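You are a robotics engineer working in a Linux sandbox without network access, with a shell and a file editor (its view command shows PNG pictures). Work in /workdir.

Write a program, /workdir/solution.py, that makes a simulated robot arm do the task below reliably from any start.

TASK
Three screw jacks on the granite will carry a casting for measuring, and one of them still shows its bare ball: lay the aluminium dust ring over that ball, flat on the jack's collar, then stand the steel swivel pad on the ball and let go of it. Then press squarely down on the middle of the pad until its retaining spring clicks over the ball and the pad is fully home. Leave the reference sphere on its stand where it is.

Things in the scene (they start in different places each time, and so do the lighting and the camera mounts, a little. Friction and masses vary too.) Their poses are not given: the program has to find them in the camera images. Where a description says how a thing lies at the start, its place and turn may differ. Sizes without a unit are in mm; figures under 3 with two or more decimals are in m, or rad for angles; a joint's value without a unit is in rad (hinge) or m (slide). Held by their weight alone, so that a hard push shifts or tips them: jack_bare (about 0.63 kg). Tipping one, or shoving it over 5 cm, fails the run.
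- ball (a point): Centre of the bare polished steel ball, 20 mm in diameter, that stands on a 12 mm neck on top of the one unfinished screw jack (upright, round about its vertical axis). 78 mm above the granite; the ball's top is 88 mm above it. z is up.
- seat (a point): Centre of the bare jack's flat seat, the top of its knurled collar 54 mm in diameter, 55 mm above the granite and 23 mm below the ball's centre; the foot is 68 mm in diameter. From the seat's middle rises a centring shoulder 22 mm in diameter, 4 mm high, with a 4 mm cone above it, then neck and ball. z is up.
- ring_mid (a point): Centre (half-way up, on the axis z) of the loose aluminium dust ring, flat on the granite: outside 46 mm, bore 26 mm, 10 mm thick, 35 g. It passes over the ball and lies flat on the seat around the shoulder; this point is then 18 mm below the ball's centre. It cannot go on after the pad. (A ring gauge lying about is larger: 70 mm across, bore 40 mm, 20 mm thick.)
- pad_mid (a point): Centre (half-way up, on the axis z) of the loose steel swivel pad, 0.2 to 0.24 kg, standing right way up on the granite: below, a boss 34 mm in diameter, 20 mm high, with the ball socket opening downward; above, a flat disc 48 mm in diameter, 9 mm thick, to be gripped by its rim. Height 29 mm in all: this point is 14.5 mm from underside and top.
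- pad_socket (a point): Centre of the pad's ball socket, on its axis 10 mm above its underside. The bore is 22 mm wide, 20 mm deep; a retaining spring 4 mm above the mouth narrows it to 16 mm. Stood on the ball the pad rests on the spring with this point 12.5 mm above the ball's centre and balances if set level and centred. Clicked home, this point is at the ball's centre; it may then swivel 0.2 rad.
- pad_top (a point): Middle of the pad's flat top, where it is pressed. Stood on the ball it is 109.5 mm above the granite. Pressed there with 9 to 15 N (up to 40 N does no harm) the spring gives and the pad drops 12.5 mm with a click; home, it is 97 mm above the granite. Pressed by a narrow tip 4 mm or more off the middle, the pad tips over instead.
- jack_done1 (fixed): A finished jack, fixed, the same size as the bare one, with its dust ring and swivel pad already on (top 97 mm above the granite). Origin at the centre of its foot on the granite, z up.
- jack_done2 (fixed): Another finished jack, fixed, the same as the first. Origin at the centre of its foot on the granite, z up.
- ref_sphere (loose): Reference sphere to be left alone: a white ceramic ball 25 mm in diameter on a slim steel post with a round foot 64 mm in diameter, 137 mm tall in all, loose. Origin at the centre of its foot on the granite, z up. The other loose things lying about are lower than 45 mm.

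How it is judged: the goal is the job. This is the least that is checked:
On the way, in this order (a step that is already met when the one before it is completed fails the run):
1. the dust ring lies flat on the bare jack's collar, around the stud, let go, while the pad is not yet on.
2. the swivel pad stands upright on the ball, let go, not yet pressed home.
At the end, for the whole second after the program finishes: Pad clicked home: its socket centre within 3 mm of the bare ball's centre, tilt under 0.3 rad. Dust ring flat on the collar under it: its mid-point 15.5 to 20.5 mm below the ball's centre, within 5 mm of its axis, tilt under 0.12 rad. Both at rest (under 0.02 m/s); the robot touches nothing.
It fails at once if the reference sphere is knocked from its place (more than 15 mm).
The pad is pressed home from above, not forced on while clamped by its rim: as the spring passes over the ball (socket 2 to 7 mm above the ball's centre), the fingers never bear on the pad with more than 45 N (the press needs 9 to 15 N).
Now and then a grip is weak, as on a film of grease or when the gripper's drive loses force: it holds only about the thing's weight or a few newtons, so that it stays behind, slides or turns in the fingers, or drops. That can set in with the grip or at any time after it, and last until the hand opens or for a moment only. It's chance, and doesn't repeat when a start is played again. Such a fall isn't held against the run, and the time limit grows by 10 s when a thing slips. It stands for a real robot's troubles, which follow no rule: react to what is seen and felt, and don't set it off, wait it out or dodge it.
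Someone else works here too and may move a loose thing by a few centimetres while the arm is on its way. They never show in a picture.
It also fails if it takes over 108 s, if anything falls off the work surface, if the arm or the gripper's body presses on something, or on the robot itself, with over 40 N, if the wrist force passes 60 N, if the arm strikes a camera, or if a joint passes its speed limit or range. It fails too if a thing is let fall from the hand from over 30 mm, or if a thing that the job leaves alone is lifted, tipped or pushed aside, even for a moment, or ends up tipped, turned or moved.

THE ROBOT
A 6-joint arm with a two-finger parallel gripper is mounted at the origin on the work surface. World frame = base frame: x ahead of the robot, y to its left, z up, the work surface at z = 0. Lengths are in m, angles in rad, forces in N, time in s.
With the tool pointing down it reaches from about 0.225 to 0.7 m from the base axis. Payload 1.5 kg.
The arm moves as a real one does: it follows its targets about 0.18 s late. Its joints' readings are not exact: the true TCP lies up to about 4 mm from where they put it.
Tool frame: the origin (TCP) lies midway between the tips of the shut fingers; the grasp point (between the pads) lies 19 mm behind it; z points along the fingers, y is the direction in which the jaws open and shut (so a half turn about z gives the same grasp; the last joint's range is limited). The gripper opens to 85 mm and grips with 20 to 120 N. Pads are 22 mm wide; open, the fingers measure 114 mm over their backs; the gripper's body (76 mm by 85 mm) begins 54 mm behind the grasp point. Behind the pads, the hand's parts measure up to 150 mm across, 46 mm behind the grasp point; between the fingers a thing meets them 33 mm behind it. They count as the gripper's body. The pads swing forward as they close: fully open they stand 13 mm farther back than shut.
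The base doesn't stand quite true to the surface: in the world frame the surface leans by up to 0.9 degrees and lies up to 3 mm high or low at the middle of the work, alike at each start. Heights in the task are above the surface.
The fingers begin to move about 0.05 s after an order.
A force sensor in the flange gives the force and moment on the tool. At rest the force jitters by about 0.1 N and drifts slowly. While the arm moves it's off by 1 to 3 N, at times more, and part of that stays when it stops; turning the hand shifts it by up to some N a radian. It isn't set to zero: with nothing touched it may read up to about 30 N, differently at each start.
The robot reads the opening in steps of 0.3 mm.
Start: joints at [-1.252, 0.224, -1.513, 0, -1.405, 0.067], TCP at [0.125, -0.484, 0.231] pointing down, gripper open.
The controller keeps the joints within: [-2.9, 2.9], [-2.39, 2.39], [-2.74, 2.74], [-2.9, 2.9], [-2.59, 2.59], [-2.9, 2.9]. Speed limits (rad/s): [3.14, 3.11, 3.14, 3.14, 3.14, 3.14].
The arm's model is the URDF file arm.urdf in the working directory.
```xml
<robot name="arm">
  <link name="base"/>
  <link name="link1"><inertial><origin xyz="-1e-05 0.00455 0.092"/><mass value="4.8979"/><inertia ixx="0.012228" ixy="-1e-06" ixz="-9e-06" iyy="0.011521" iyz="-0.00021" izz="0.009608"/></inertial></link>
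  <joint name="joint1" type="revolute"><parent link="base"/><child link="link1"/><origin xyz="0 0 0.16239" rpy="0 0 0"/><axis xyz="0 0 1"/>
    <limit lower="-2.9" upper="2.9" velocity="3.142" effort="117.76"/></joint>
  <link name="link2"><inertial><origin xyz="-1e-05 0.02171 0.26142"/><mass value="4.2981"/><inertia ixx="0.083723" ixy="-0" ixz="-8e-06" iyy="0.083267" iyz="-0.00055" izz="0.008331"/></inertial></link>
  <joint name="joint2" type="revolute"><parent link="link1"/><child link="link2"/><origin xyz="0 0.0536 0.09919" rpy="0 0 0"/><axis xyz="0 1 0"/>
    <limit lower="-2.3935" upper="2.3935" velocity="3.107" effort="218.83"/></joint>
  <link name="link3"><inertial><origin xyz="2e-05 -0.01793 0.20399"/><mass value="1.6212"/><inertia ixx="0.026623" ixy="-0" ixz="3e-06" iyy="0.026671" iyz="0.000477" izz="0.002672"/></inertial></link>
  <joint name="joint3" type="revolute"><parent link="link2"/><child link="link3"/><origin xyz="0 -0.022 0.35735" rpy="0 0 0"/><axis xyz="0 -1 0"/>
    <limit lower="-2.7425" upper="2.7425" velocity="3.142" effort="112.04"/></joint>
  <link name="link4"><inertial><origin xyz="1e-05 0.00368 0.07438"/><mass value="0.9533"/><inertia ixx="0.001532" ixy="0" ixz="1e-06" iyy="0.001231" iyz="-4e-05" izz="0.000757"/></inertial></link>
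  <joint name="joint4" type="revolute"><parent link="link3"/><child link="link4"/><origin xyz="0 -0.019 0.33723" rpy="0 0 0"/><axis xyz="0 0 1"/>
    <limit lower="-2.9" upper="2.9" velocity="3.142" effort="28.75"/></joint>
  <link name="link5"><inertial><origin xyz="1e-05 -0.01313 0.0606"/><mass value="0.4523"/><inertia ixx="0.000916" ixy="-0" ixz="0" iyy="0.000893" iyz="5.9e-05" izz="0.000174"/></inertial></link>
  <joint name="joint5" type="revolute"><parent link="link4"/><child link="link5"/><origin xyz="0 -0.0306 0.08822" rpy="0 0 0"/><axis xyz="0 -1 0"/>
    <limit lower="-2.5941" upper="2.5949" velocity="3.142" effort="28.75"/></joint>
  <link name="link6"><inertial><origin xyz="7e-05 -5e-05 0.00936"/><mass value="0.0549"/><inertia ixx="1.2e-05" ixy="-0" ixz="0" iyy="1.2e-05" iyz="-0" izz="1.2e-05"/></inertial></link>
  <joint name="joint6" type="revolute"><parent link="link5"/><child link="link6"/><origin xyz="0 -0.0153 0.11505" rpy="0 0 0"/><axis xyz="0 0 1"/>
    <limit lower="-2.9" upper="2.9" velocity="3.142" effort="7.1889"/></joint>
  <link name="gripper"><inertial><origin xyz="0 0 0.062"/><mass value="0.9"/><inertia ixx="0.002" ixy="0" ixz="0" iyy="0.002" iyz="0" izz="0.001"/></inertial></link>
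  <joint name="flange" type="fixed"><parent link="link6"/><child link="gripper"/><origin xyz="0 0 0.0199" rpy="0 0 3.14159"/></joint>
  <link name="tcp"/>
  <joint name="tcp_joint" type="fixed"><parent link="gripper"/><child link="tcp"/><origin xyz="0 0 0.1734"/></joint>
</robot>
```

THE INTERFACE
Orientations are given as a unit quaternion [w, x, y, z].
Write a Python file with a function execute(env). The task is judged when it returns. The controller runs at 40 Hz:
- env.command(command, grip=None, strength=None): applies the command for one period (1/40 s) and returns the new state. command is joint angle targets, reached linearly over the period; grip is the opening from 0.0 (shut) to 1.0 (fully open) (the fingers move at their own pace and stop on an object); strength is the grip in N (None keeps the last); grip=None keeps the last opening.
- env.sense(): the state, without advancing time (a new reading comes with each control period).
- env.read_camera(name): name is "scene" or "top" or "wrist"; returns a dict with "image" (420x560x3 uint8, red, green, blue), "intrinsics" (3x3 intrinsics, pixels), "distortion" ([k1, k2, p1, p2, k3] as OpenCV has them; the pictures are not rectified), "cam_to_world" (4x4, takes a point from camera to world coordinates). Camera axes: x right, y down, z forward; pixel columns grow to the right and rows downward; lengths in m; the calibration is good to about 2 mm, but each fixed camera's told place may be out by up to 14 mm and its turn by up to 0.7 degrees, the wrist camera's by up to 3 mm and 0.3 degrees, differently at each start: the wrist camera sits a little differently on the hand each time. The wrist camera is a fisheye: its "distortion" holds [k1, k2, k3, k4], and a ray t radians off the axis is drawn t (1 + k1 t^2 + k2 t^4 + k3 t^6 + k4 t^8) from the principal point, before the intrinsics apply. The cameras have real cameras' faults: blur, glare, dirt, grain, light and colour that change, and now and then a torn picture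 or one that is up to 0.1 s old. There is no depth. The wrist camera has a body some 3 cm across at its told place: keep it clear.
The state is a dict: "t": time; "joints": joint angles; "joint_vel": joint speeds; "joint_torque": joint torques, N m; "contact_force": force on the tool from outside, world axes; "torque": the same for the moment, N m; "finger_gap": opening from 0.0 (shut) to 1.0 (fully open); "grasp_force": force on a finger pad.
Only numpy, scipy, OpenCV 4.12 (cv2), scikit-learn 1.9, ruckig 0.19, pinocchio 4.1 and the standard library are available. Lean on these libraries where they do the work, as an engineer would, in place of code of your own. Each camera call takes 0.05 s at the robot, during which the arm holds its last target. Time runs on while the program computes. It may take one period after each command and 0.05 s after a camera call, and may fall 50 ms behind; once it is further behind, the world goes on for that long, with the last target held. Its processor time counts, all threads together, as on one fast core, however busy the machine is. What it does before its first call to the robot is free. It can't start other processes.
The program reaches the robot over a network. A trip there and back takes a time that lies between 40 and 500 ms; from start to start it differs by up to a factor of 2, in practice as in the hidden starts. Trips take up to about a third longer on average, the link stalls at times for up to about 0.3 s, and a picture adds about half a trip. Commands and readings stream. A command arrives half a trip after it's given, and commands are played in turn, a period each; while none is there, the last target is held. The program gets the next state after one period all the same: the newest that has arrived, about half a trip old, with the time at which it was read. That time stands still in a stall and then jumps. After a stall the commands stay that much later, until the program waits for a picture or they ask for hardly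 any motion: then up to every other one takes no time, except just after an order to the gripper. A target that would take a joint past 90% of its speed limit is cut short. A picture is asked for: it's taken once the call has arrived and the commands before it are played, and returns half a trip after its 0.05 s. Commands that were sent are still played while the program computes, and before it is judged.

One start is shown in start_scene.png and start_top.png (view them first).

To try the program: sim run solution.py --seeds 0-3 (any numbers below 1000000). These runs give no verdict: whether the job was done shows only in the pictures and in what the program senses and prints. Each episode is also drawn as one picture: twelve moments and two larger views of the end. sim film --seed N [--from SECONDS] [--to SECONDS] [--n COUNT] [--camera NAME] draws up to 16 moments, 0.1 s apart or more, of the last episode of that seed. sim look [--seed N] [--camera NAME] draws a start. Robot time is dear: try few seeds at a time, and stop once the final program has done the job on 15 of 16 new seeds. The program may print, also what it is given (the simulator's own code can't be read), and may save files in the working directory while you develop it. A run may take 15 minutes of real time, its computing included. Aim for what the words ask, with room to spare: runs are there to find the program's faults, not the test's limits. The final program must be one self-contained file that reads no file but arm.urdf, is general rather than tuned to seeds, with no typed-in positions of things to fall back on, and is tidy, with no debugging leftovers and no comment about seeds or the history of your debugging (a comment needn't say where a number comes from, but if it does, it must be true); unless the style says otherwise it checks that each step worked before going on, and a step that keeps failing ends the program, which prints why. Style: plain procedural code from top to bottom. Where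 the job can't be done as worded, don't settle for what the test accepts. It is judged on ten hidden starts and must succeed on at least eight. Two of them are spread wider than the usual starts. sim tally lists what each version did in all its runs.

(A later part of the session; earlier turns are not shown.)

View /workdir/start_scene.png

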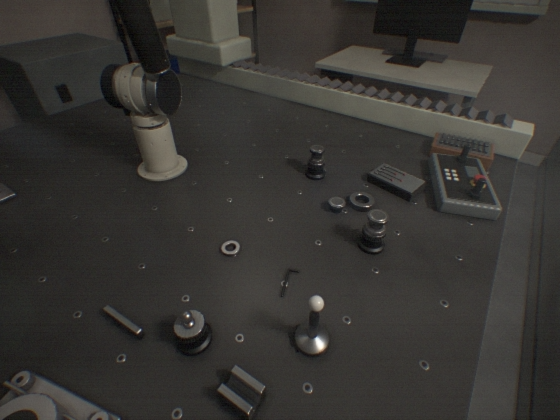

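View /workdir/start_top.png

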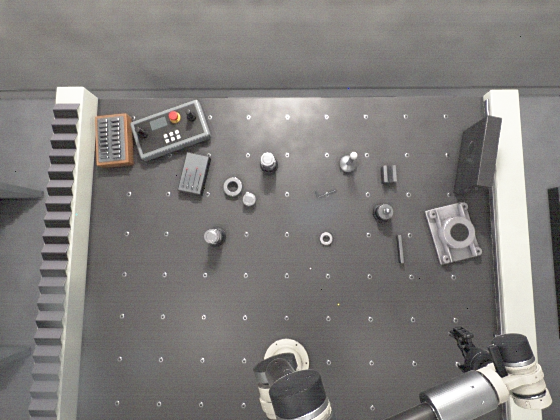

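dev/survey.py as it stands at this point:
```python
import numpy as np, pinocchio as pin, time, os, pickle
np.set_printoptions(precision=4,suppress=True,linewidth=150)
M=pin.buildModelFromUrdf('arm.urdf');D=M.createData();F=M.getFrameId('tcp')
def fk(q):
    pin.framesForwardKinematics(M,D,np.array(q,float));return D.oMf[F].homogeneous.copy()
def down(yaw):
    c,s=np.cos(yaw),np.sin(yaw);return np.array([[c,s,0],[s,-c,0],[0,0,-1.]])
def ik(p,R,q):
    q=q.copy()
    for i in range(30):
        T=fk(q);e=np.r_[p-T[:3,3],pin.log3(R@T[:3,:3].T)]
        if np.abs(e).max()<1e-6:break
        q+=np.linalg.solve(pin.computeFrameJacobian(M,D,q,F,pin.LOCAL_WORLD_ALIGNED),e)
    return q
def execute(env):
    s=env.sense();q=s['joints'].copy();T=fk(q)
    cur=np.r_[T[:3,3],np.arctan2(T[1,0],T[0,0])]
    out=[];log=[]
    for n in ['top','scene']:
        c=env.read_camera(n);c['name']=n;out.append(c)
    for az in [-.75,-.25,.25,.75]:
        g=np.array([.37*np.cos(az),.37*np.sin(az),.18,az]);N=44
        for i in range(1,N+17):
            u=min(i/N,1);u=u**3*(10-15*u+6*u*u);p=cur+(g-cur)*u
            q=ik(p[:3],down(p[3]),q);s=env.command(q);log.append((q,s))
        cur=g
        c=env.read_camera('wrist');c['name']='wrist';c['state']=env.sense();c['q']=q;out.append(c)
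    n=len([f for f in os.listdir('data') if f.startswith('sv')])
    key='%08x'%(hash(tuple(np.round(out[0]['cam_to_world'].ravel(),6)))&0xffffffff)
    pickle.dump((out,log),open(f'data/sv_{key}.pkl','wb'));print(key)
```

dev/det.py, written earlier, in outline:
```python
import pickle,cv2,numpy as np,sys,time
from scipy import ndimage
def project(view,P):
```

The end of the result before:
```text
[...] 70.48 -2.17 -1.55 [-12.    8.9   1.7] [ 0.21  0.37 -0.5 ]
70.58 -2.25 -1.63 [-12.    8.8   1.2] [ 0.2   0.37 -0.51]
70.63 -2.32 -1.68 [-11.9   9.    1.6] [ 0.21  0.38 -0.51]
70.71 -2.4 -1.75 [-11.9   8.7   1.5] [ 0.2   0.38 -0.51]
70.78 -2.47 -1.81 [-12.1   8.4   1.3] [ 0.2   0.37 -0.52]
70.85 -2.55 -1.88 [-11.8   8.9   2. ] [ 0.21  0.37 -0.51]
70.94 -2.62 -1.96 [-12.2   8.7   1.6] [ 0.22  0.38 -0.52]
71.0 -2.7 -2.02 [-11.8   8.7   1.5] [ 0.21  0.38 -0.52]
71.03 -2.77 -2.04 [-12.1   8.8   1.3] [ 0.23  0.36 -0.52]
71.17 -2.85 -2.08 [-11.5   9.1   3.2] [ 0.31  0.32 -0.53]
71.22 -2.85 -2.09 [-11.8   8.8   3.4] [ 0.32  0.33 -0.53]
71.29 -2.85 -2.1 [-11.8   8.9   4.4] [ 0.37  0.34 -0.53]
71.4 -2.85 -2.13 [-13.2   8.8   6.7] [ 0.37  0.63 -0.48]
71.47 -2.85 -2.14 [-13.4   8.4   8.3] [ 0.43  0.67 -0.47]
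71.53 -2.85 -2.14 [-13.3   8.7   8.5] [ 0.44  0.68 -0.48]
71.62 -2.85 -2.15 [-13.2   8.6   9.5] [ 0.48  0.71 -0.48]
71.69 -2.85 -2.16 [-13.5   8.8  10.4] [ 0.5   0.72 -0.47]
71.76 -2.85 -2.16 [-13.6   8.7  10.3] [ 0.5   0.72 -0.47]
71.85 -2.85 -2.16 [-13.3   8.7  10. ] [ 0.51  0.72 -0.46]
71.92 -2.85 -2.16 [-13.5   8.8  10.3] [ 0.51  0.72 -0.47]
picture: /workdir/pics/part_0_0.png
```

```bash
cd /workdir; cat > dev/ba.py <<'E'
import sys;sys.path.insert(0,'dev')
from survey import *
from det import *
from scipy.optimize import least_squares
from scipy.spatial.transform import Rotation as Rot
A=np.linspace(0,2*np.pi,72,endpoint=False);U=np.stack([np.cos(A),np.sin(A),0*A],-1)
def fit(v,c,circles,show=None):
    c=c.copy();g=cv2.GaussianBlur(v['image'].astype(np.float32).mean(2),(0,0),.6);dr=0
    for win in (.006,.003,.002,.0015):
        rows=[];rhs=[];W=[];pts=[]
        for r,sg in circles:
            off=np.arange(-win,win+1e-6,.00025)
            P=c+U[:,None]*(r+dr+off)[None,:,None]
            pr=cv2.remap(g,project(v,P).astype(np.float32),None,cv2.INTER_CUBIC)
            d=-sg*ndimage.gaussian_filter(pr,(.7,1.5),order=(0,1),mode=('wrap','nearest'))
            i=d[:,1:-1].argmax(1)+1;n=np.arange(72);a,b,e=d[n,i-1],d[n,i],d[n,i+1]
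            ok=(b>=a)&(b>=e)&(b>.3)
            o=dr+off[i]+.00025*.5*(a-e)/np.minimum(a-2*b+e,-1e-6)
            rows.append(np.c_[U[:,:2],np.full(72,r/circles[0][0])][ok]);rhs.append(o[ok]);W.append(np.minimum(b/np.median(b),1)[ok]);pts.append((c+U*(r+o)[:,None])[ok])
        J=np.vstack(rows);o=np.concatenate(rhs);W=np.concatenate(W)
        s=least_squares(lambda x:W*(J@x-o)*1000,np.zeros(3),loss='cauchy',f_scale=.25,x_scale=1e-3)
        c[:2]+=s.x[:2];dr=s.x[2]*0+ (s.x[2] if len(circles)==1 else 0)
    return c,s.x[2],np.mean(np.abs(J@s.x-o)<.0004)*len(o)/72/len(circles),np.vstack(pts)
C={'jack':[(.027,1)],'pad':[(.024,1)],'ring':[(.023,1),(.013,-1)]}
if __name__=='__main__':
 for k in ['436','478']:
    out,log,P=pickle.load(open(f'data/e1_{k}.pkl','rb'));obs=[];ims=[]
    for v in out[4:]:
        n=v['name']
        if n not in C:continue
        c,dr,ql,pts=fit(v,P[n]+[0,0,.003],C[n]);print(n,c*1000,round(dr*1000,2),round(ql,2))
        T=fk(v['state']['joints'])
        obs.append((n,v,project(v,c),ql))
        u=project(v,c).astype(int);im=cv2.resize(v['image'][u[1]-32:u[1]+32,u[0]-32:u[0]+32,::-1],None,fx=4.5,fy=4.5,interpolation=cv2.INTER_CUBIC)
        for p in project(v,pts):cv2.circle(im,tuple(((p-u+32.5)*4.5-.5).round().astype(int)),1,(0,0,255),-1)
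        ims.append(im)
    cv2.imwrite(f'm{k}.png',np.vstack([np.hstack(ims[i:i+6]) for i in range(0,len(ims),6)]))
    names=list(C)
    def res(x,prior=True):
        E=np.eye(4);E[:3,:3]=Rot.from_rotvec(x[3:6]/1000).as_matrix();E[:3,3]=x[:3]/1000;r=[]
        for n,v,u,ql in obs:
            i=6+3*names.index(n);w=dict(v,cam_to_world=v['cam_to_world']@E)
            r+=list((project(w,P[n]+x[i:i+3]/1000)-u)/.15)
        return np.r_[r,x[:3]/2,x[3:6]/3]
    s=least_squares(res,np.zeros(15),loss='soft_l1');print(s.x);print(np.sqrt(np.diag(np.linalg.inv(s.jac.T@s.jac))));print((s.fun[:-6]*.15).reshape(3,-1).round(2))
E
python dev/ba.py; python -c "
import cv2,numpy as np
cv2.imwrite('m.png',np.vstack([cv2.imread('m436.png'),cv2.imread('m478.png')]))"
```

View /workdir/m.png

```text
jack [398.9195 327.2775  58.    ] -0.34 0.93
jack [399.6297 327.8855  58.    ] -0.25 0.96
jack [398.8645 327.6257  58.    ] -0.21 0.88
jack [400.5567 328.3577  58.    ] -0.31 0.9
jack [398.2874 326.7586  58.    ] -1.96 0.35
jack [398.8293 327.1975  58.    ] -0.37 0.92
pad [453.1626  60.4247  32.    ] -0.38 0.81
pad [453.5276  60.7042  32.    ] -0.24 0.96
pad [453.2378  60.9365  32.    ] -0.27 0.92
pad [454.934   61.3087  32.    ] -0.26 0.97
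pad [452.3096  62.3683  32.    ] -0.18 0.82
pad [453.1151  60.34    32.    ] -0.39 0.93
ring [ 435.3552 -193.1026   13.    ] -0.43 0.92
ring [ 435.1325 -192.7195   13.    ] -0.45 0.95
ring [ 435.5368 -192.6759   13.    ] -0.35 0.8
ring [ 436.9325 -192.3263   13.    ] -0.47 0.86
ring [ 434.6716 -191.403    13.    ] -0.34 0.82
ring [ 435.3857 -193.1816   13.    ] -0.47 0.9
[-1.9674 -0.1881 -0.1064 -0.3741  3.8353  3.9398 -1.0609  0.6236  4.9628  1.655  -0.1105  4.3615 -0.2038 -1.7997  2.3675]
[0.5012 0.6679 1.9285 1.9419 2.5234 2.3663 0.1963 0.1625 2.1772 0.1099 0.1122 2.0748 0.1194 0.1126 2.1103]
[[ 0.11  0.02  0.01  0.29  0.11 -0.   -0.03 -0.21 -0.42  1.18  0.11 -0.06]
 [-0.04  0.04  0.01 -0.03  0.12  0.01 -0.01  0.   -0.   -0.05 -0.11 -0.  ]
 [-0.05  0.    0.04 -0.1   0.07  0.03 -0.03 -0.02  0.01 -0.05 -0.09  0.05]]
jack [600.1928 319.2814  58.    ] -0.16 0.86
jack [601.6444 320.431   58.    ] 0.06 1.0
jack [600.5271 319.8233  58.    ] -0.26 0.86
jack [601.414 320.714  58.   ] -0.17 0.92
jack [599.151  320.4484  58.    ] 0.0 0.99
jack [600.1466 319.3001  58.    ] -0.14 0.88
pad [ 430.6004 -111.3983   32.    ] -0.5 0.97
pad [ 431.1621 -111.369    32.    ] -0.31 1.0
pad [ 430.7631 -111.052    32.    ] -0.43 0.99
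pad [ 431.7728 -109.4856   32.    ] -0.41 1.0
pad [ 428.9621 -110.4561   32.    ] -0.31 0.99
pad [ 430.5658 -111.3966   32.    ] -0.47 0.99
ring [478.4055 123.5143  13.    ] -0.11 0.75
ring [479.5496 124.2071  13.    ] -0.11 0.63
ring [478.8488 124.0272  13.    ] -0.11 0.8
ring [479.2729 125.5849  13.    ] -0.28 0.52
ring [477.1282 124.2892  13.    ] -0.19 0.6
ring [478.5014 123.6286  13.    ] -0.22 0.57
[-1.7781  1.2584  0.3613 -0.5501  2.4646  3.3154 -5.6344 -5.1703  8.3869  0.263   0.1243  4.6123  0.1184 -1.0889  6.3555]
[0.4351 0.6893 1.9964 2.0332 2.1821 2.1942 0.1192 0.1117 2.1594 0.1107 0.1075 2.1369 0.124  0.114  2.1598]
[[-0.05 -0.03  0.05  0.05  0.07 -0.05 -0.    0.05  0.06  0.09 -0.02 -0.05]
 [-0.03  0.01 -0.02 -0.03  0.11 -0.08 -0.02  0.04  0.08  0.01 -0.04 -0.01]
 [-0.14 -0.11  0.05  0.01  0.03  0.02 -0.06  0.14  0.02  0.   -0.06 -0.02]]
```

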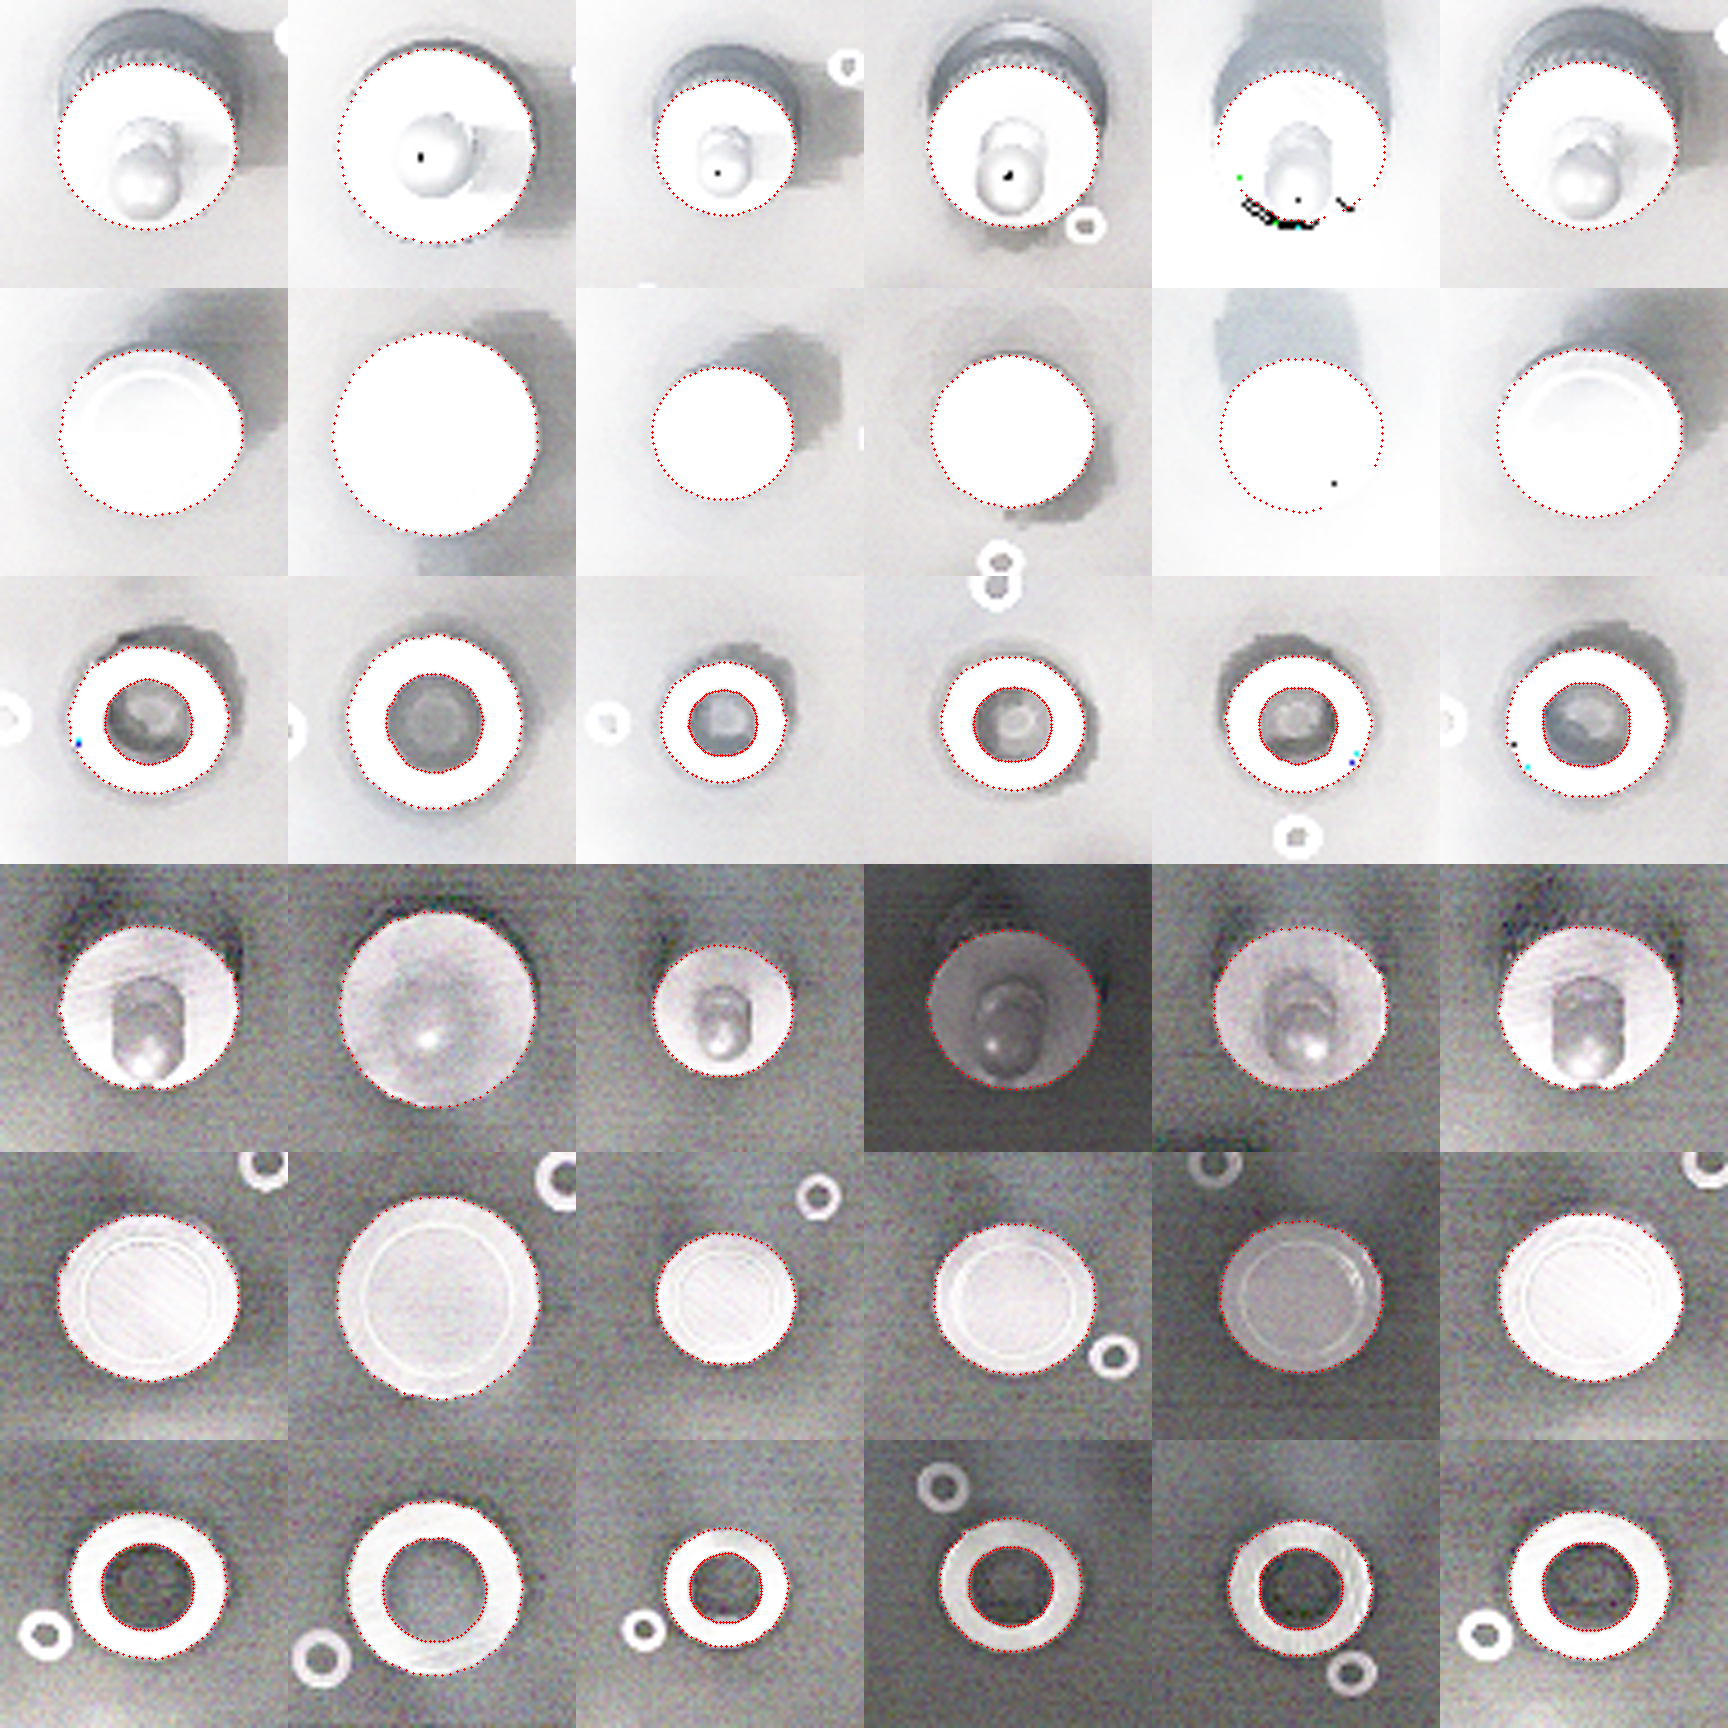

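```bash
cd /workdir; cat > solution.py <<'E'
"""Fit the dust ring and the swivel pad to the bare screw jack, then press the pad home.

Every part is round and is found by the rim of its top face in the wrist camera's pictures.
Positions are kept in the frame that the joint readings give, and each is measured from close
by, so that the arm's own error drops out. A pose is [x, y, z, yaw], the tool pointing down.
"""
from types import SimpleNamespace

import cv2
import numpy as np
import pinocchio as pin
import ruckig
from scipy import ndimage
from scipy.optimize import least_squares

DT = 1 / 40
MODEL = pin.buildModelFromUrdf("arm.urdf")
DATA = MODEL.createData()
TCP = MODEL.getFrameId("tcp")
UP = np.array([0.0, 0.0, 1.0])

# Rims as (radius, height above the granite, +1 if the bright metal lies inside it, else -1).
RIMS = {
    "gauge": [(0.035, 0.020, 1), (0.020, 0.020, -1)],
    "ring": [(0.023, 0.010, 1), (0.013, 0.010, -1)],
    "done": [(0.024, 0.097, 1)],
    "sphere": [(0.032, 0.005, 1), (0.0125, 0.1245, 1)],
    "pad": [(0.024, 0.029, 1)],
    "jack": [(0.027, 0.055, 1)],
}
# Upright cylinders (radius, height) that the hand keeps out of.
BULK = {"gauge": (0.035, 0.020), "ring": (0.023, 0.010), "done": (0.030, 0.097),
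        "sphere": (0.035, 0.137), "pad": (0.024, 0.029), "jack": (0.030, 0.088)}
# Boxes round the fingers, their links, the body and the camera, in the tool frame:
# middle in x, half size in x, half size in y, height of the underside above the TCP.
HAND = [(0, 0.012, 0.048, 0.0), (0, 0.020, 0.075, 0.038), (0, 0.038, 0.043, 0.073), (0.060, 0.032, 0.030, 0.120)]
LOAD = (0, 0.024, 0.024, -0.012)
# Heights of a part's top face above the seat.
RING_SEATED, PAD_STANDING, PAD_HOME = 0.010, 0.0545, 0.042

OPEN = 0.75                                   # 64 mm
GRIP_FORCE = {"ring": 20, "pad": 30}
GRIP_DEPTH = {"ring": 0.0095, "pad": 0.020}   # TCP below the part's top face
VIEW_HEIGHT = 0.060                           # TCP above the rim being measured
TRIES = 4


class Failure(Exception):
    """A step that can't be completed."""


# ---------------------------------------------------------------- kinematics and motion

def forward(q):
    pin.framesForwardKinematics(MODEL, DATA, np.asarray(q, float))
    return DATA.oMf[TCP].homogeneous.copy()


def tool_axes(yaw):
    c, s = np.cos(yaw), np.sin(yaw)
    return np.array([[c, s, 0], [s, -c, 0], [0, 0, -1.0]])


def inverse(pose, q):
    for _ in range(30):
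        tool = forward(q)
        error = np.r_[pose[:3] - tool[:3, 3], pin.log3(tool_axes(pose[3]) @ tool[:3, :3].T)]
        if np.abs(error).max() < 1e-6 and np.all(np.abs(q) < MODEL.upperPositionLimit - 0.02):
            return q
        q = q + np.linalg.solve(pin.computeFrameJacobian(MODEL, DATA, q, TCP, pin.LOCAL_WORLD_ALIGNED), error)
    raise Failure(f"the pose {pose.round(3)} is out of reach")


def bearing(point):
    return np.arctan2(point[1], point[0])


def tcp_position(bot):
    return forward(bot.state["joints"])[:3, 3]


def step(bot, pose):
    """Go to a nearby pose in one period, or in several if a joint would be too fast."""
    q = inverse(pose, bot.q)
    periods = int(np.abs(q - bot.q).max() / (2.4 * DT)) + 1
    for target in np.linspace(bot.q, q, periods + 1)[1:]:
        bot.state = bot.env.command(target, bot.grip, bot.strength)
    bot.q, bot.pose = q, np.array(pose)
    if gripping(bot):
        bot.last_held_at = tcp_position(bot)


def hold(bot, seconds):
    for _ in range(round(seconds / DT)):
        step(bot, bot.pose)


def settle(bot):
    """Wait until the readings show the arm at rest on its target."""
    for _ in range(60):
        step(bot, bot.pose)
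        if np.linalg.norm(tcp_position(bot) - bot.pose[:3]) < 0.0003 and np.abs(bot.state["joint_vel"]).max() < 0.006:
            return


def leg(shift, speed):
    """Samples of a straight, jerk-limited move by `shift`, from rest to rest."""
    duration = max(np.linalg.norm(shift[:3]) / speed, abs(shift[3]) / 2.0, 1e-4)
    request, profile = ruckig.InputParameter(1), ruckig.Trajectory(1)
    request.target_position = [duration]
    request.max_velocity, request.max_acceleration, request.max_jerk = [1.0], [3.5], [30.0]
    ruckig.Ruckig(1).calculate(request, profile)
    times = np.arange(0, profile.duration + DT, DT)
    return np.outer([profile.at_time(min(t, profile.duration))[0][0] / duration for t in times], shift)


def move(bot, *poses, speed=0.25):
    """Run through the poses in straight lines, rounding the corners a little."""
    path, overlap = bot.pose[None].copy(), 7
    for pose in poses:
        if np.abs(pose - path[-1]).max() < 1e-5:
            continue
        samples = leg(pose - path[-1], speed)
        start = max(len(path) - min(overlap, len(samples)), 0)
        path = np.vstack([path, np.repeat(path[-1:], start + len(samples) - len(path), axis=0)])
        path[start:] += samples
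    for pose in path[1:]:
        step(bot, pose)


def move_to_height(bot, z, speed=0.15):
    move(bot, np.r_[bot.pose[:2], z, bot.pose[3]], speed=speed)


def clearance(bot, poses, ignore=None):
    """Least distance between the hand, at any of the poses, and the things found so far."""
    poses, least = np.atleast_2d(poses), np.inf
    c, s = np.cos(poses[:, 3]), np.sin(poses[:, 3])
    for name, place in bot.places.items():
        if name in (ignore, bot.load):
            continue
        radius, top = BULK[name.rstrip("12")]
        if name == "jack" and bot.pad_on_jack:
            top = RIMS["jack"][0][1] + PAD_STANDING
        dx, dy = (place[:2] - poses[:, :2]).T
        for middle, half_x, half_y, underside in HAND + [LOAD] * bool(bot.load):
            beside = np.hypot(np.maximum(np.abs(c * dx + s * dy - middle) - half_x, 0),
                              np.maximum(np.abs(c * dy - s * dx) - half_y, 0)) - radius
            least = min(least, np.maximum(beside, poses[:, 2] + underside - top - bot.granite).min())
    return least


def travel(bot, goal):
    """Go to the goal, or as low over it as is clear, passing above whatever is in the way."""
    goal, start = np.array(goal, float), bot.pose
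    while clearance(bot, goal) < 0.015:
        goal[2] += 0.005
    speed = 0.25 if bot.load else 0.4
    above_clutter = bot.granite + (0.075 if bot.load else 0.060)
    if min(start[2], goal[2]) > above_clutter and clearance(bot, np.linspace(start, goal, 60)) >= 0.015:
        return move(bot, goal, speed=speed)
    z = max(start[2], goal[2], above_clutter + 0.01)
    while clearance(bot, np.linspace(np.r_[start[:2], z, start[3]], np.r_[goal[:2], z, goal[3]], 60)) < 0.02:
        z += 0.005
    move(bot, np.r_[start[:2], z, start[3]], np.r_[goal[:2], z, goal[3]], goal, speed=speed)


def best_yaw(bot, point, ignore, extra_cost=lambda yaw: 0.0):
    """The turn of the hand that leaves most room with the TCP at the point."""
    def cost(yaw):
        crowding = max(0.025 - clearance(bot, np.r_[point, yaw], ignore), 0) / 0.02
        return crowding ** 2 + extra_cost(yaw) + 0.02 * abs(yaw - bearing(point))
    return min(bearing(point) + np.linspace(-2.4, 2.4, 49), key=cost)


# ---------------------------------------------------------------- touch

def gripping(bot):
    """Whether the fingers stand about as far apart as the ring or the pad is wide."""
    return 0.44 < bot.state["finger_gap"] < 0.62


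def set_fingers(bot, grip):
    """Order an opening and wait until the fingers have moved and stopped."""
    before, gaps = bot.state["finger_gap"], []
    bot.grip = grip
    for _ in range(60):
        step(bot, bot.pose)
        gaps.append(bot.state["finger_gap"])
        arrived = abs(gaps[-1] - grip) < 0.02
        if arrived or (abs(gaps[-1] - before) > 0.05 and len(gaps) > 6 and np.ptp(gaps[-6:]) < 0.005):
            return


def resting_force(bot):
    settle(bot)
    readings = []
    for _ in range(8):
        step(bot, bot.pose)
        readings.append(bot.state["contact_force"][2])
    return np.mean(readings)


def feel_down(bot, rest, z_end, speed, force):
    """Creep down until pushed back by `force`. Returns the TCP's height then, or None at z_end."""
    pushes, waited = [0.0, 0.0], 0.0
    while waited < 0.6:
        if bot.pose[2] <= z_end:
            waited += DT
        step(bot, np.r_[bot.pose[:2], max(bot.pose[2] - speed * DT, min(z_end, bot.pose[2])), bot.pose[3]])
        pushes.append(bot.state["contact_force"][2] - rest)
        if np.median(pushes[-3:]) > force:
            return tcp_position(bot)[2]
    return None


# ---------------------------------------------------------------- vision

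def take_picture(bot, wait=0.45):
    """A wrist picture, after the arm has had `wait` seconds to catch up with its target."""
    hold(bot, wait)
    frame = bot.env.read_camera("wrist")
    bot.state = bot.env.sense()
    grey = cv2.GaussianBlur(frame["image"].astype(np.float32).mean(axis=2), (0, 0), 0.6)
    return SimpleNamespace(grey=grey, intrinsics=frame["intrinsics"], distortion=frame["distortion"],
                           tool=frame["cam_to_world"] @ np.linalg.inv(bot.told_mount))


def project(picture, mount, points):
    """Pixels of world points in the fisheye picture."""
    camera = picture.tool @ mount
    x, y, z = np.moveaxis((points - camera[:3, 3]) @ camera[:3, :3], -1, 0)
    off_axis = np.hypot(x, y) + 1e-12
    angle = np.arctan2(off_axis, z)
    scale = angle * np.polyval([*picture.distortion[3::-1], 1.0], angle * angle) / off_axis
    k = picture.intrinsics
    return np.stack([k[0, 0] * scale * x + k[0, 2], k[1, 1] * scale * y + k[1, 2]], axis=-1)


def sample(bot, picture, points):
    pixels = project(picture, bot.mount, points).astype(np.float32)
    return cv2.remap(picture.grey, pixels, None, cv2.INTER_CUBIC, borderMode=cv2.BORDER_REPLICATE)


def level_grid(centre, half_x, half_y, cell):
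    x, y = np.mgrid[-half_x:half_x:cell, -half_y:half_y:cell]
    return np.stack([x, y, np.zeros_like(x)], axis=-1) + centre


def gradients(image):
    return cv2.Sobel(image, cv2.CV_32F, 0, 1, scale=1 / 8), cv2.Sobel(image, cv2.CV_32F, 1, 0, scale=1 / 8)


def rim_score(bot, picture, name, grid):
    """How well the edges match the thing's rims (up to 1), its first rim centred at each grid point."""
    cell, total = grid[1, 0, 0] - grid[0, 0, 0], 0.0
    for radius, height, sign in RIMS[name]:
        gx, gy = gradients(sample(bot, picture, grid + (height - RIMS[name][0][1]) * UP))
        norm = np.sqrt(gx * gx + gy * gy + (1000 * cell) ** 2)
        gx, gy = gx / norm, gy / norm
        half = int(radius / cell) + 4
        x, y = np.mgrid[-half:half + 1, -half:half + 1] * cell
        angle = np.arctan2(y, x)
        band = np.exp(-0.5 * ((np.hypot(x, y) - radius) / 0.0012) ** 2)
        for field, pattern in ((gx * gx - gy * gy, np.cos(2 * angle)), (2 * gx * gy, np.sin(2 * angle)),
                               (gx, -sign * np.cos(angle)), (gy, -sign * np.sin(angle))):
            total = total + cv2.filter2D(field, -1, pattern * band / band.sum())
    return total / (2 * len(RIMS[name]))


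def peak(score, grid):
    index = np.unravel_index(score.argmax(), score.shape)
    return grid[index].copy(), score[index]


def fit_rim(bot, picture, name, centre, windows=(0.004, 0.002, 0.0015)):
    """Refine a level rim's centre, at its given height. Returns it and the share of the rim that fits."""
    angles, pitch = np.linspace(0, 2 * np.pi, 72, endpoint=False), 0.00025
    spokes = np.stack([np.cos(angles), np.sin(angles), np.zeros(72)], axis=-1)
    radius, centre, each = RIMS[name][0][0], centre.copy(), np.arange(72)
    for window in windows:
        offsets = np.arange(-window, window + pitch / 2, pitch)
        profiles = sample(bot, picture, centre + spokes[:, None] * (radius + offsets)[:, None])
        fall = -ndimage.gaussian_filter(profiles, (0.7, 1.5), order=(0, 1), mode=("wrap", "nearest"))
        i = fall[:, 1:-1].argmax(axis=1) + 1
        before, best, after = fall[each, i - 1], fall[each, i], fall[each, i + 1]
        found = (best >= before) & (best >= after) & (best > 0.3)
        if found.sum() < 20:
            return centre, 0.0
        edge = (offsets[i] + pitch / 2 * (before - after) / np.minimum(before - 2 * best + after, -1e-6))[found]
        weight = np.minimum(best[found] / np.median(best[found]), 1)
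        terms = np.c_[spokes[found, :2], np.ones(found.sum())]
        fit = least_squares(lambda v: weight * (terms @ v - 1000 * edge), np.zeros(3), loss="cauchy", f_scale=0.25).x / 1000
        centre[:2] += fit[:2]
        radius += fit[2]
    if abs(radius / RIMS[name][0][0] - 1) > 0.09:
        return centre, 0.0
    return centre, np.sum(np.abs(terms @ fit - edge) < 0.0005) / 72


def sight(bot, picture, name, guess, reach):
    """The centre of the thing's rim within `reach` of the guess and at its height, or None."""
    grid = level_grid(guess, reach + 0.03, reach + 0.03, 0.00125)
    score = rim_score(bot, picture, name, grid)
    score[np.linalg.norm(grid - guess, axis=-1) > reach] = -1
    rough, match = peak(score, grid)
    centre, share = fit_rim(bot, picture, name, rough)
    print(f"   DBG {bot.state['t']:.1f} sight {name} {(centre*1000).round(1)} match {match:.2f} share {share:.2f}")
    return centre if match > 0.4 and share > 0.6 else None


def triangulate(bot, sightings, guess, calibrate):
    """The point seen in all (picture, pixel) sightings, the camera's mount and the worst miss in pixels."""
    def mount(v):
        if not calibrate:
            return bot.mount
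        return bot.told_mount @ pin.SE3(pin.exp3(v[6:] / 1000), v[3:6] / 1000).homogeneous

    def misses(v):
        return np.concatenate([project(picture, mount(v), guess + v[:3] / 1000) - pixel for picture, pixel in sightings])

    v = least_squares(lambda v: np.r_[misses(v) / 0.12, v[3:6] / 1.5, v[6:] / 2.5], np.zeros(9)).x
    return guess + v[:3] / 1000, mount(v), np.abs(misses(v)).max()


def view_pose(bot, point, yaw, overhead):
    """A pose with the camera (if `overhead`) or else the TCP straight above the point."""
    offset = tool_axes(yaw) @ bot.mount[:3, 3] * [1, 1, 0] if overhead else 0
    return np.r_[point - offset + VIEW_HEIGHT * UP, yaw]


def measure(bot, name, guess, calibrate=False, reach=0.07):
    """Triangulate a rim's centre from close by. Returns it and the most overhead picture, or None.

    With `calibrate` the hand also turns about the rim, which shows how the camera really sits.
    """
    views = [(0, True), (0, False), (0.8, True), (0.8, False), (-0.8, True), (-0.8, False)]
    if calibrate:
        views = [(0, True), (-1.3, False), (0, False), (1.3, False), (0.6, True), (0.6, False), (-0.7, False), (-1.6, False)]
    sightings, blanks, needed = [], 0, 4 if calibrate else 2
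    for turn, overhead in views:
        travel(bot, view_pose(bot, guess, bearing(guess) + turn, overhead))
        picture = take_picture(bot)
        centre = sight(bot, picture, name, guess, reach)
        if centre is None:
            blanks += 1
            if blanks == 3:
                return None
            continue
        if np.linalg.norm(centre - guess) > 0.012:
            sightings = []
        guess = centre
        sightings = (sightings + [(picture, project(picture, bot.mount, centre))])[-needed:]
        eyes = np.array([(seen.tool @ bot.mount)[:2, 3] for seen, _ in sightings])
        if len(sightings) < needed or np.linalg.norm(np.ptp(eyes, axis=0)) < 0.04:
            continue
        point, mount, miss = triangulate(bot, sightings, guess, calibrate)
        print(f"   DBG tri {name} {(point*1000).round(2)} miss {miss:.2f} mount {((mount-bot.told_mount)[:3,3]*1000).round(2)}")
        if miss < 0.5 and abs(point[2] - guess[2]) < 0.018:
            bot.mount = mount
            return point, sightings[np.linalg.norm(eyes - point[:2], axis=1).argmin()][0]
    return None


def survey(bot, names):
    """Sweep over the granite and note where the named things' rims roughly are."""
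    sweep = [-0.66, -0.22, 0.22, 0.66]
    pictures = []
    for angle in sweep if bearing(bot.pose) < 0 else sweep[::-1]:
        travel(bot, [0.46 * np.cos(angle), 0.46 * np.sin(angle), 0.19, angle])
        pictures.append(take_picture(bot, 0.25))
    grid = level_grid(np.array([0.50, 0, 0]), 0.32, 0.56, 0.002)
    eyes = [(picture.tool @ bot.mount)[:3, 3] for picture in pictures]
    weights = [(eye[2] / np.linalg.norm(grid - eye, axis=-1)) ** 6 for eye in eyes]
    for name in names:
        bot.places.pop(name, None)
    scores = {}
    for name in names:
        kind = name.rstrip("12")
        level = grid + (bot.granite + RIMS[kind][0][1]) * UP
        if kind not in scores:
            spread = [cv2.dilate(rim_score(bot, picture, kind, level), np.ones((5, 5))) for picture in pictures]
            scores[kind] = cv2.GaussianBlur(np.average(spread, axis=0, weights=weights), (0, 0), 1.5)
        score = scores[kind].copy()
        for taken in bot.places.values():
            score[np.linalg.norm(grid[..., :2] - taken[:2], axis=-1) < 0.045] = -1
        bot.places[name], match = peak(score, level)
        print(f"   DBG survey {name} {(bot.places[name]*1000).round()} {match:.2f}")


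def clutter_cost(bot, picture, centre):
    """A function of yaw: the share of the ground under the open fingers that shows edges."""
    grid = level_grid(centre, 0.065, 0.065, 0.001)
    edges = np.hypot(*gradients(cv2.GaussianBlur(sample(bot, picture, grid), (0, 0), 1.3)))
    busy = np.clip(edges / (3 * np.median(edges) + 0.6) - 0.7, 0, 1)

    def cost(yaw):
        x, y, _ = np.moveaxis(np.abs((grid - centre) @ tool_axes(yaw)), -1, 0)
        return 2 * busy[(x < 0.017) & (y > 0.031) & (y < 0.054)].mean()
    return cost


# ---------------------------------------------------------------- the job

def locate(bot, name, calibrate=False):
    """Measure a thing that stands on the granite, searching afresh if it isn't where it was."""
    for _ in range(3):
        found = measure(bot, name, bot.places[name], calibrate)
        if found:
            bot.places[name] = found[0]
            return found
        print(f"The {name} isn't where expected: searching.")
        survey(bot, [name])
    raise Failure(f"can't find the {name} standing the right way up on the granite")


def pick_up(bot, name):
    """Grip the ring or the pad and lift it. Returns its top face's centre in the tool frame, or None."""
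    top, picture = locate(bot, name)
    granite = top[2] - RIMS[name][0][1]
    target = top - GRIP_DEPTH[name] * UP
    yaw = best_yaw(bot, target, name, clutter_cost(bot, picture, np.r_[top[:2], granite]))
    print(f"   DBG yaw {yaw-bearing(top):.2f} clear {clearance(bot, np.r_[target, yaw], name):.3f}")
    travel(bot, np.r_[top + 0.055 * UP, yaw])
    move_to_height(bot, target[2], 0.1)
    settle(bot)
    tool = forward(bot.state["joints"])
    in_hand = (top - tool[:3, 3]) @ tool[:3, :3] * [1, 0, 1]
    bot.strength = GRIP_FORCE[name]
    set_fingers(bot, 0.0)
    if gripping(bot):
        bot.load = name
        move_to_height(bot, target[2] + 0.025)
        if slip_in_hand(bot, in_hand) is not None:
            return in_hand
    print(f"The {name} didn't come up in the fingers.")
    return None


def slip_in_hand(bot, in_hand):
    picture = take_picture(bot, 0.3)
    if not gripping(bot):
        return None
    expected = picture.tool[:3, :3] @ in_hand + picture.tool[:3, 3]
    centre, share = fit_rim(bot, picture, bot.load, expected)
    shift = (centre - expected) @ picture.tool[:3, :3]
    print(f"   DBG {bot.state['t']:.1f} held {bot.load} shift {(shift*1000).round(2)} share {share:.2f} gap {bot.state['finger_gap']:.3f} f {bot.state['grasp_force']:.1f}")
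    return shift


def let_go(bot):
    set_fingers(bot, OPEN)
    bot.load = None


def check_jack(bot):
    seat = bot.places["jack"]
    travel(bot, view_pose(bot, seat, bearing(seat), True))
    centre = sight(bot, take_picture(bot), "jack", seat, 0.07)
    if centre is not None:
        bot.places["jack"] = centre
    return bot.places["jack"]


def set_on_jack(bot, in_hand, height, hover):
    seat = check_jack(bot)
    yaw = best_yaw(bot, seat + (height - GRIP_DEPTH[bot.load]) * UP, "jack")
    target = seat + height * UP - tool_axes(yaw) @ in_hand
    travel(bot, np.r_[target[:2], seat[2] + 0.06, yaw])
    move_to_height(bot, target[2] + hover, 0.1)
    slip_in_hand(bot, in_hand)
    move_to_height(bot, target[2] + 0.002, 0.04)
    touch = feel_down(bot, resting_force(bot), target[2] - 0.003, 0.0015, 1.2)
    print(f"   DBG {bot.state['t']:.1f} touch", None if touch is None else round((touch - target[2]) * 1000, 2))
    let_go(bot)
    move_to_height(bot, target[2] + 0.05)


def press(bot):
    seat = bot.places["jack"]
    yaw = best_yaw(bot, seat + PAD_HOME * UP, "jack")
    bot.grip, bot.strength = 0.0, 40
    travel(bot, np.r_[seat + (PAD_STANDING + 0.03) * UP, yaw])
    move_to_height(bot, seat[2] + PAD_STANDING + 0.004, 0.08)
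    rest = resting_force(bot)
    touch = feel_down(bot, rest, seat[2] + PAD_STANDING - 0.006, 0.003, 2)
    print(f"   DBG {bot.state['t']:.1f} press touch {(touch-seat[2])*1000:.2f}")
    jam = feel_down(bot, rest, touch - 0.009, 0.003, 22)
    home = feel_down(bot, rest, touch - 0.016, 0.0015, 5)
    print(f"   DBG {bot.state['t']:.1f} jam {jam} home {(home-seat[2])*1000:.2f}")
    move_to_height(bot, seat[2] + PAD_STANDING + 0.03)
    bot.grip = OPEN


def connect(env):
    state = env.sense()
    tool = forward(state["joints"])
    mount = np.linalg.inv(tool) @ env.read_camera("wrist")["cam_to_world"]
    return SimpleNamespace(env=env, state=state, q=np.array(state["joints"]), pose=np.r_[tool[:3, 3], bearing(tool[:, 0])],
                           grip=OPEN, strength=30, told_mount=mount, mount=mount, places={}, granite=0.0,
                           load=None, last_held_at=None, pad_on_jack=False)


def execute(env):
    bot = connect(env)
    survey(bot, ["gauge", "ring", "done1", "done2", "sphere", "pad", "jack"])
    seat, _ = locate(bot, "jack", calibrate=True)
    in_hand = pick_up(bot, "ring")
    set_on_jack(bot, in_hand, RING_SEATED, 0.036)
    del bot.places["ring"]
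    measure(bot, "ring", bot.places["jack"] + RING_SEATED * UP, reach=0.005)
    in_hand = pick_up(bot, "pad")
    set_on_jack(bot, in_hand, PAD_STANDING, 0.012)
    del bot.places["pad"]
    bot.pad_on_jack = True
    measure(bot, "pad", bot.places["jack"] + PAD_STANDING * UP, reach=0.02)
    press(bot)
    measure(bot, "pad", bot.places["jack"] + PAD_HOME * UP, reach=0.02)
E
cat > dev/rec.py <<'E'
import pickle,os,builtins
exec(open('solution.py').read())
_execute=execute
class Rec:
    def __init__(s,env):
        s.env=env;s.n=len(os.listdir('data/rec'));s.f=None;s.buf=[]
    def flush(s):
        for b in s.buf: pickle.dump(b,s.f)
        s.f.flush();s.buf=[]
    def sense(s): return s.env.sense()
    def command(s,q,g=None,st=None):
        r=s.env.command(q,g,st);s.buf.append(('c',np.array(q),g,r))
        if s.f and len(s.buf)>20:s.flush()
        return r
    def read_camera(s,n):
        c=s.env.read_camera(n)
        if s.f is None:
            key='%06x'%(int(c['image'].astype(int).sum())&0xffffff);print('REC',key);s.f=open(f'data/rec/{key}.pkl','wb')
        s.buf.append(('p',c,s.env.sense()));s.flush();return c
def execute(env):
    r=Rec(env)
    try:_execute(r)
    finally:r.flush()
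E
mkdir -p data/rec; time sim run dev/rec.py --seeds 0-1
```

```text
seed 0: ran (76.84 s, 1.73 s of it while the program computed)
  peaks (forces smoothed over 0.04 s; joint_speed as a share of its limit): {'wrist_N': 16.76, 'joint_speed': 0.61}
  printed:
    REC 254bfb
       DBG survey gauge [700. 160.  20.] 0.92
       DBG survey ring [ 436. -190.   10.] 0.92
       DBG survey done1 [ 572. -352.   97.] 0.90
       DBG survey done2 [600. 140.  97.] 0.79
       DBG survey sphere [ 688. -222.    5.] 0.66
       DBG survey pad [452.  62.  29.] 0.71
       DBG survey jack [398. 328.  55.] 0.67
       DBG 10.8 sight jack [399.4 327.9  55. ] match 0.77 share 0.96
       DBG 12.8 sight jack [397. 329.  55.] match 0.52 share 0.62
       DBG 14.9 sight jack [398.1 326.7  55. ] match 0.88 share 0.97
       DBG 16.9 sight jack [400.9 327.1  55. ] match 0.86 share 0.88
       DBG tri jack [399.13 328.65  59.89] miss 0.09 mount [ 0.25 -0.77  0.  ]
       DBG 19.5 sight ring [ 435.9 -191.8   10. ] match 0.91 share 1.00
       DBG 21.1 sight ring [ 435.3 -191.7   10. ] match 0.90 share 0.93
       DBG tri ring [ 435.81 -191.86   11.57] miss 0.10 mount [ 0.25 -0.77  0.  ]
       DBG yaw -1.10 clear 0.093
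       DBG 26.4 held ring shift [0.15 0.53 0.  ] share 0.81 gap 0.525 f 20.5
       DBG 30.8 sight jack [399.1 328.8  59.9] match 0.65 share 0.93
       DBG 33.0 held ring shift [ 0.36  0.43 -0.  ] share 0.79 gap 0.525 f 20.5
       DBG 36.1 touch 0.94
       DBG 39.0 sight ring [398.9 329.1  69.9] match 0.78 share 0.86
       DBG 40.6 sight ring [401.  331.   69.9] match 0.65 share 0.69
       DBG tri ring [398.78 329.26  61.62] miss 0.18 mount [ 0.25 -0.77  0.  ]
       DBG 42.7 sight pad [453.7  61.9  29. ] match 0.89 share 1.00
       DBG 44.4 sight pad [452.3  61.7  29. ] match 0.87 share 0.94
       DBG tri pad [453.66  61.86  32.82] miss 0.07 mount [ 0.25 -0.77  0.  ]
       DBG yaw -1.10 clear 0.060
       DBG 50.0 held pad shift [0.48 0.53 0.  ] share 0.61 gap 0.545 f 31.1
       DBG 53.2 sight jack [399.  328.9  59.9] match 0.55 share 0.92
       DBG 55.2 held pad shift [0.66 0.35 0.  ] share 0.76 gap 0.545 f 31.1
       DBG 57.4 touch 1.64
       DBG 60.2 sight pad [399.2 329.3 114.4] match 0.84 share 0.97
       DBG 61.8 sight pad [398.8 329.  114.4] match 0.71 share 0.88
       DBG tri pad [399.25 329.31 115.85] miss 0.03 mount [ 0.25 -0.77  0.  ]
       DBG 65.8 press touch 54.50
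       DBG 71.5 jam None home 42.34
       DBG 73.8 sight pad [399.2 328.9 101.9] match 0.78 share 0.93
       DBG 75.4 sight pad [399.  328.9 101.9] match 0.70 share 0.76
       DBG tri pad [399.13 328.97 102.3 ] miss 0.05 mount [ 0.25 -0.77  0.  ]
seed 1: ran (71.43 s, 1.75 s of it while the program computed)
  peaks (forces smoothed over 0.04 s; joint_speed as a share of its limit): {'wrist_N': 17.05, 'joint_speed': 0.64}
  printed:
    REC cbb44c
       DBG survey gauge [670. 174.  20.] 0.96
       DBG survey ring [582. 172.  10.] 0.94
       DBG survey done1 [ 606. -334.   97.] 0.91
       DBG survey done2 [424. 290.  97.] 0.89
       DBG survey sphere [ 652. -230.    5.] 0.77
       DBG survey pad [ 410. -232.   29.] 0.95
       DBG survey jack [694.  72.  55.] 0.81
       DBG 10.6 sight jack [693.1  70.7  55. ] match 0.88 share 1.00
       DBG 12.5 sight jack [694.2  70.3  55. ] match 0.92 share 0.99
       DBG 14.4 sight jack [691.6  70.3  55. ] match 0.90 share 0.99
       DBG 16.4 sight jack [691.   67.8  55. ] match 0.89 share 0.97
       DBG tri jack [692.94  68.71  59.06] miss 0.15 mount [-0.3   1.64 -0.  ]
       DBG 18.6 sight ring [581.2 168.8  10. ] match 0.90 share 1.00
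       DBG 20.1 sight ring [579.6 168.5  10. ] match 0.92 share 0.96
       DBG tri ring [581.21 168.8   14.57] miss 0.04 mount [-0.3   1.64 -0.  ]
       DBG yaw -0.20 clear 0.034
       DBG 24.4 held ring shift [ 0.01 -0.03 -0.  ] share 0.81 gap 0.525 f 20.5
       DBG 26.8 sight jack [692.9  68.8  59.1] match 0.76 share 1.00
       DBG 28.9 held ring shift [ 0.02 -0.09  0.  ] share 0.82 gap 0.525 f 20.5
       DBG 32.9 touch -0.26
       DBG 35.5 sight ring [691.8  69.5  69.1] match 0.92 share 0.72
       DBG 37.0 sight ring [693.2  69.2  69.1] match 0.74 share 0.67
       DBG tri ring [691.72  69.41  64.8 ] miss 0.09 mount [-0.3   1.64 -0.  ]
       DBG 39.3 sight pad [ 409.6 -233.4   29. ] match 0.91 share 1.00
       DBG 40.7 sight pad [ 409.1 -233.2   29. ] match 0.91 share 0.99
       DBG tri pad [ 409.6  -233.46   30.7 ] miss 0.07 mount [-0.3   1.64 -0.  ]
       DBG yaw 0.00 clear 0.098
       DBG 44.7 held pad shift [ 0.19  0.05 -0.  ] share 1.00 gap 0.545 f 31.1
       DBG 48.3 sight jack [692.   70.3  59.1] match 0.50 share 0.58
       DBG 50.2 held pad shift [ 0.23 -0.06  0.  ] share 0.93 gap 0.545 f 31.1
       DBG 52.5 touch 1.0
       DBG 55.1 sight pad [693.2  69.9 113.6] match 0.90 share 1.00
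       DBG 56.6 sight pad [693.1  69.7 113.6] match 0.82 share 1.00
       DBG tri pad [693.2   69.84 113.77] miss 0.07 mount [-0.3   1.64 -0.  ]
       DBG 60.7 press touch 53.79
       DBG 66.4 jam None home 41.92
       DBG 68.6 sight pad [693.   70.3 101.1] match 0.86 share 0.99
       DBG 70.0 sight pad [692.9  70.3 101.1] match 0.85 share 0.88
       DBG tri pad [692.99  70.3  101.24] miss 0.00 mount [-0.3   1.64 -0.  ]
seed 0 drawn, picture: /workdir/pics/film_13_0.png
seed 1 drawn, picture: /workdir/pics/film_13_1.png
2 run

real	1m37.735s
user	0m0.040s
sys	0m0.007s
```

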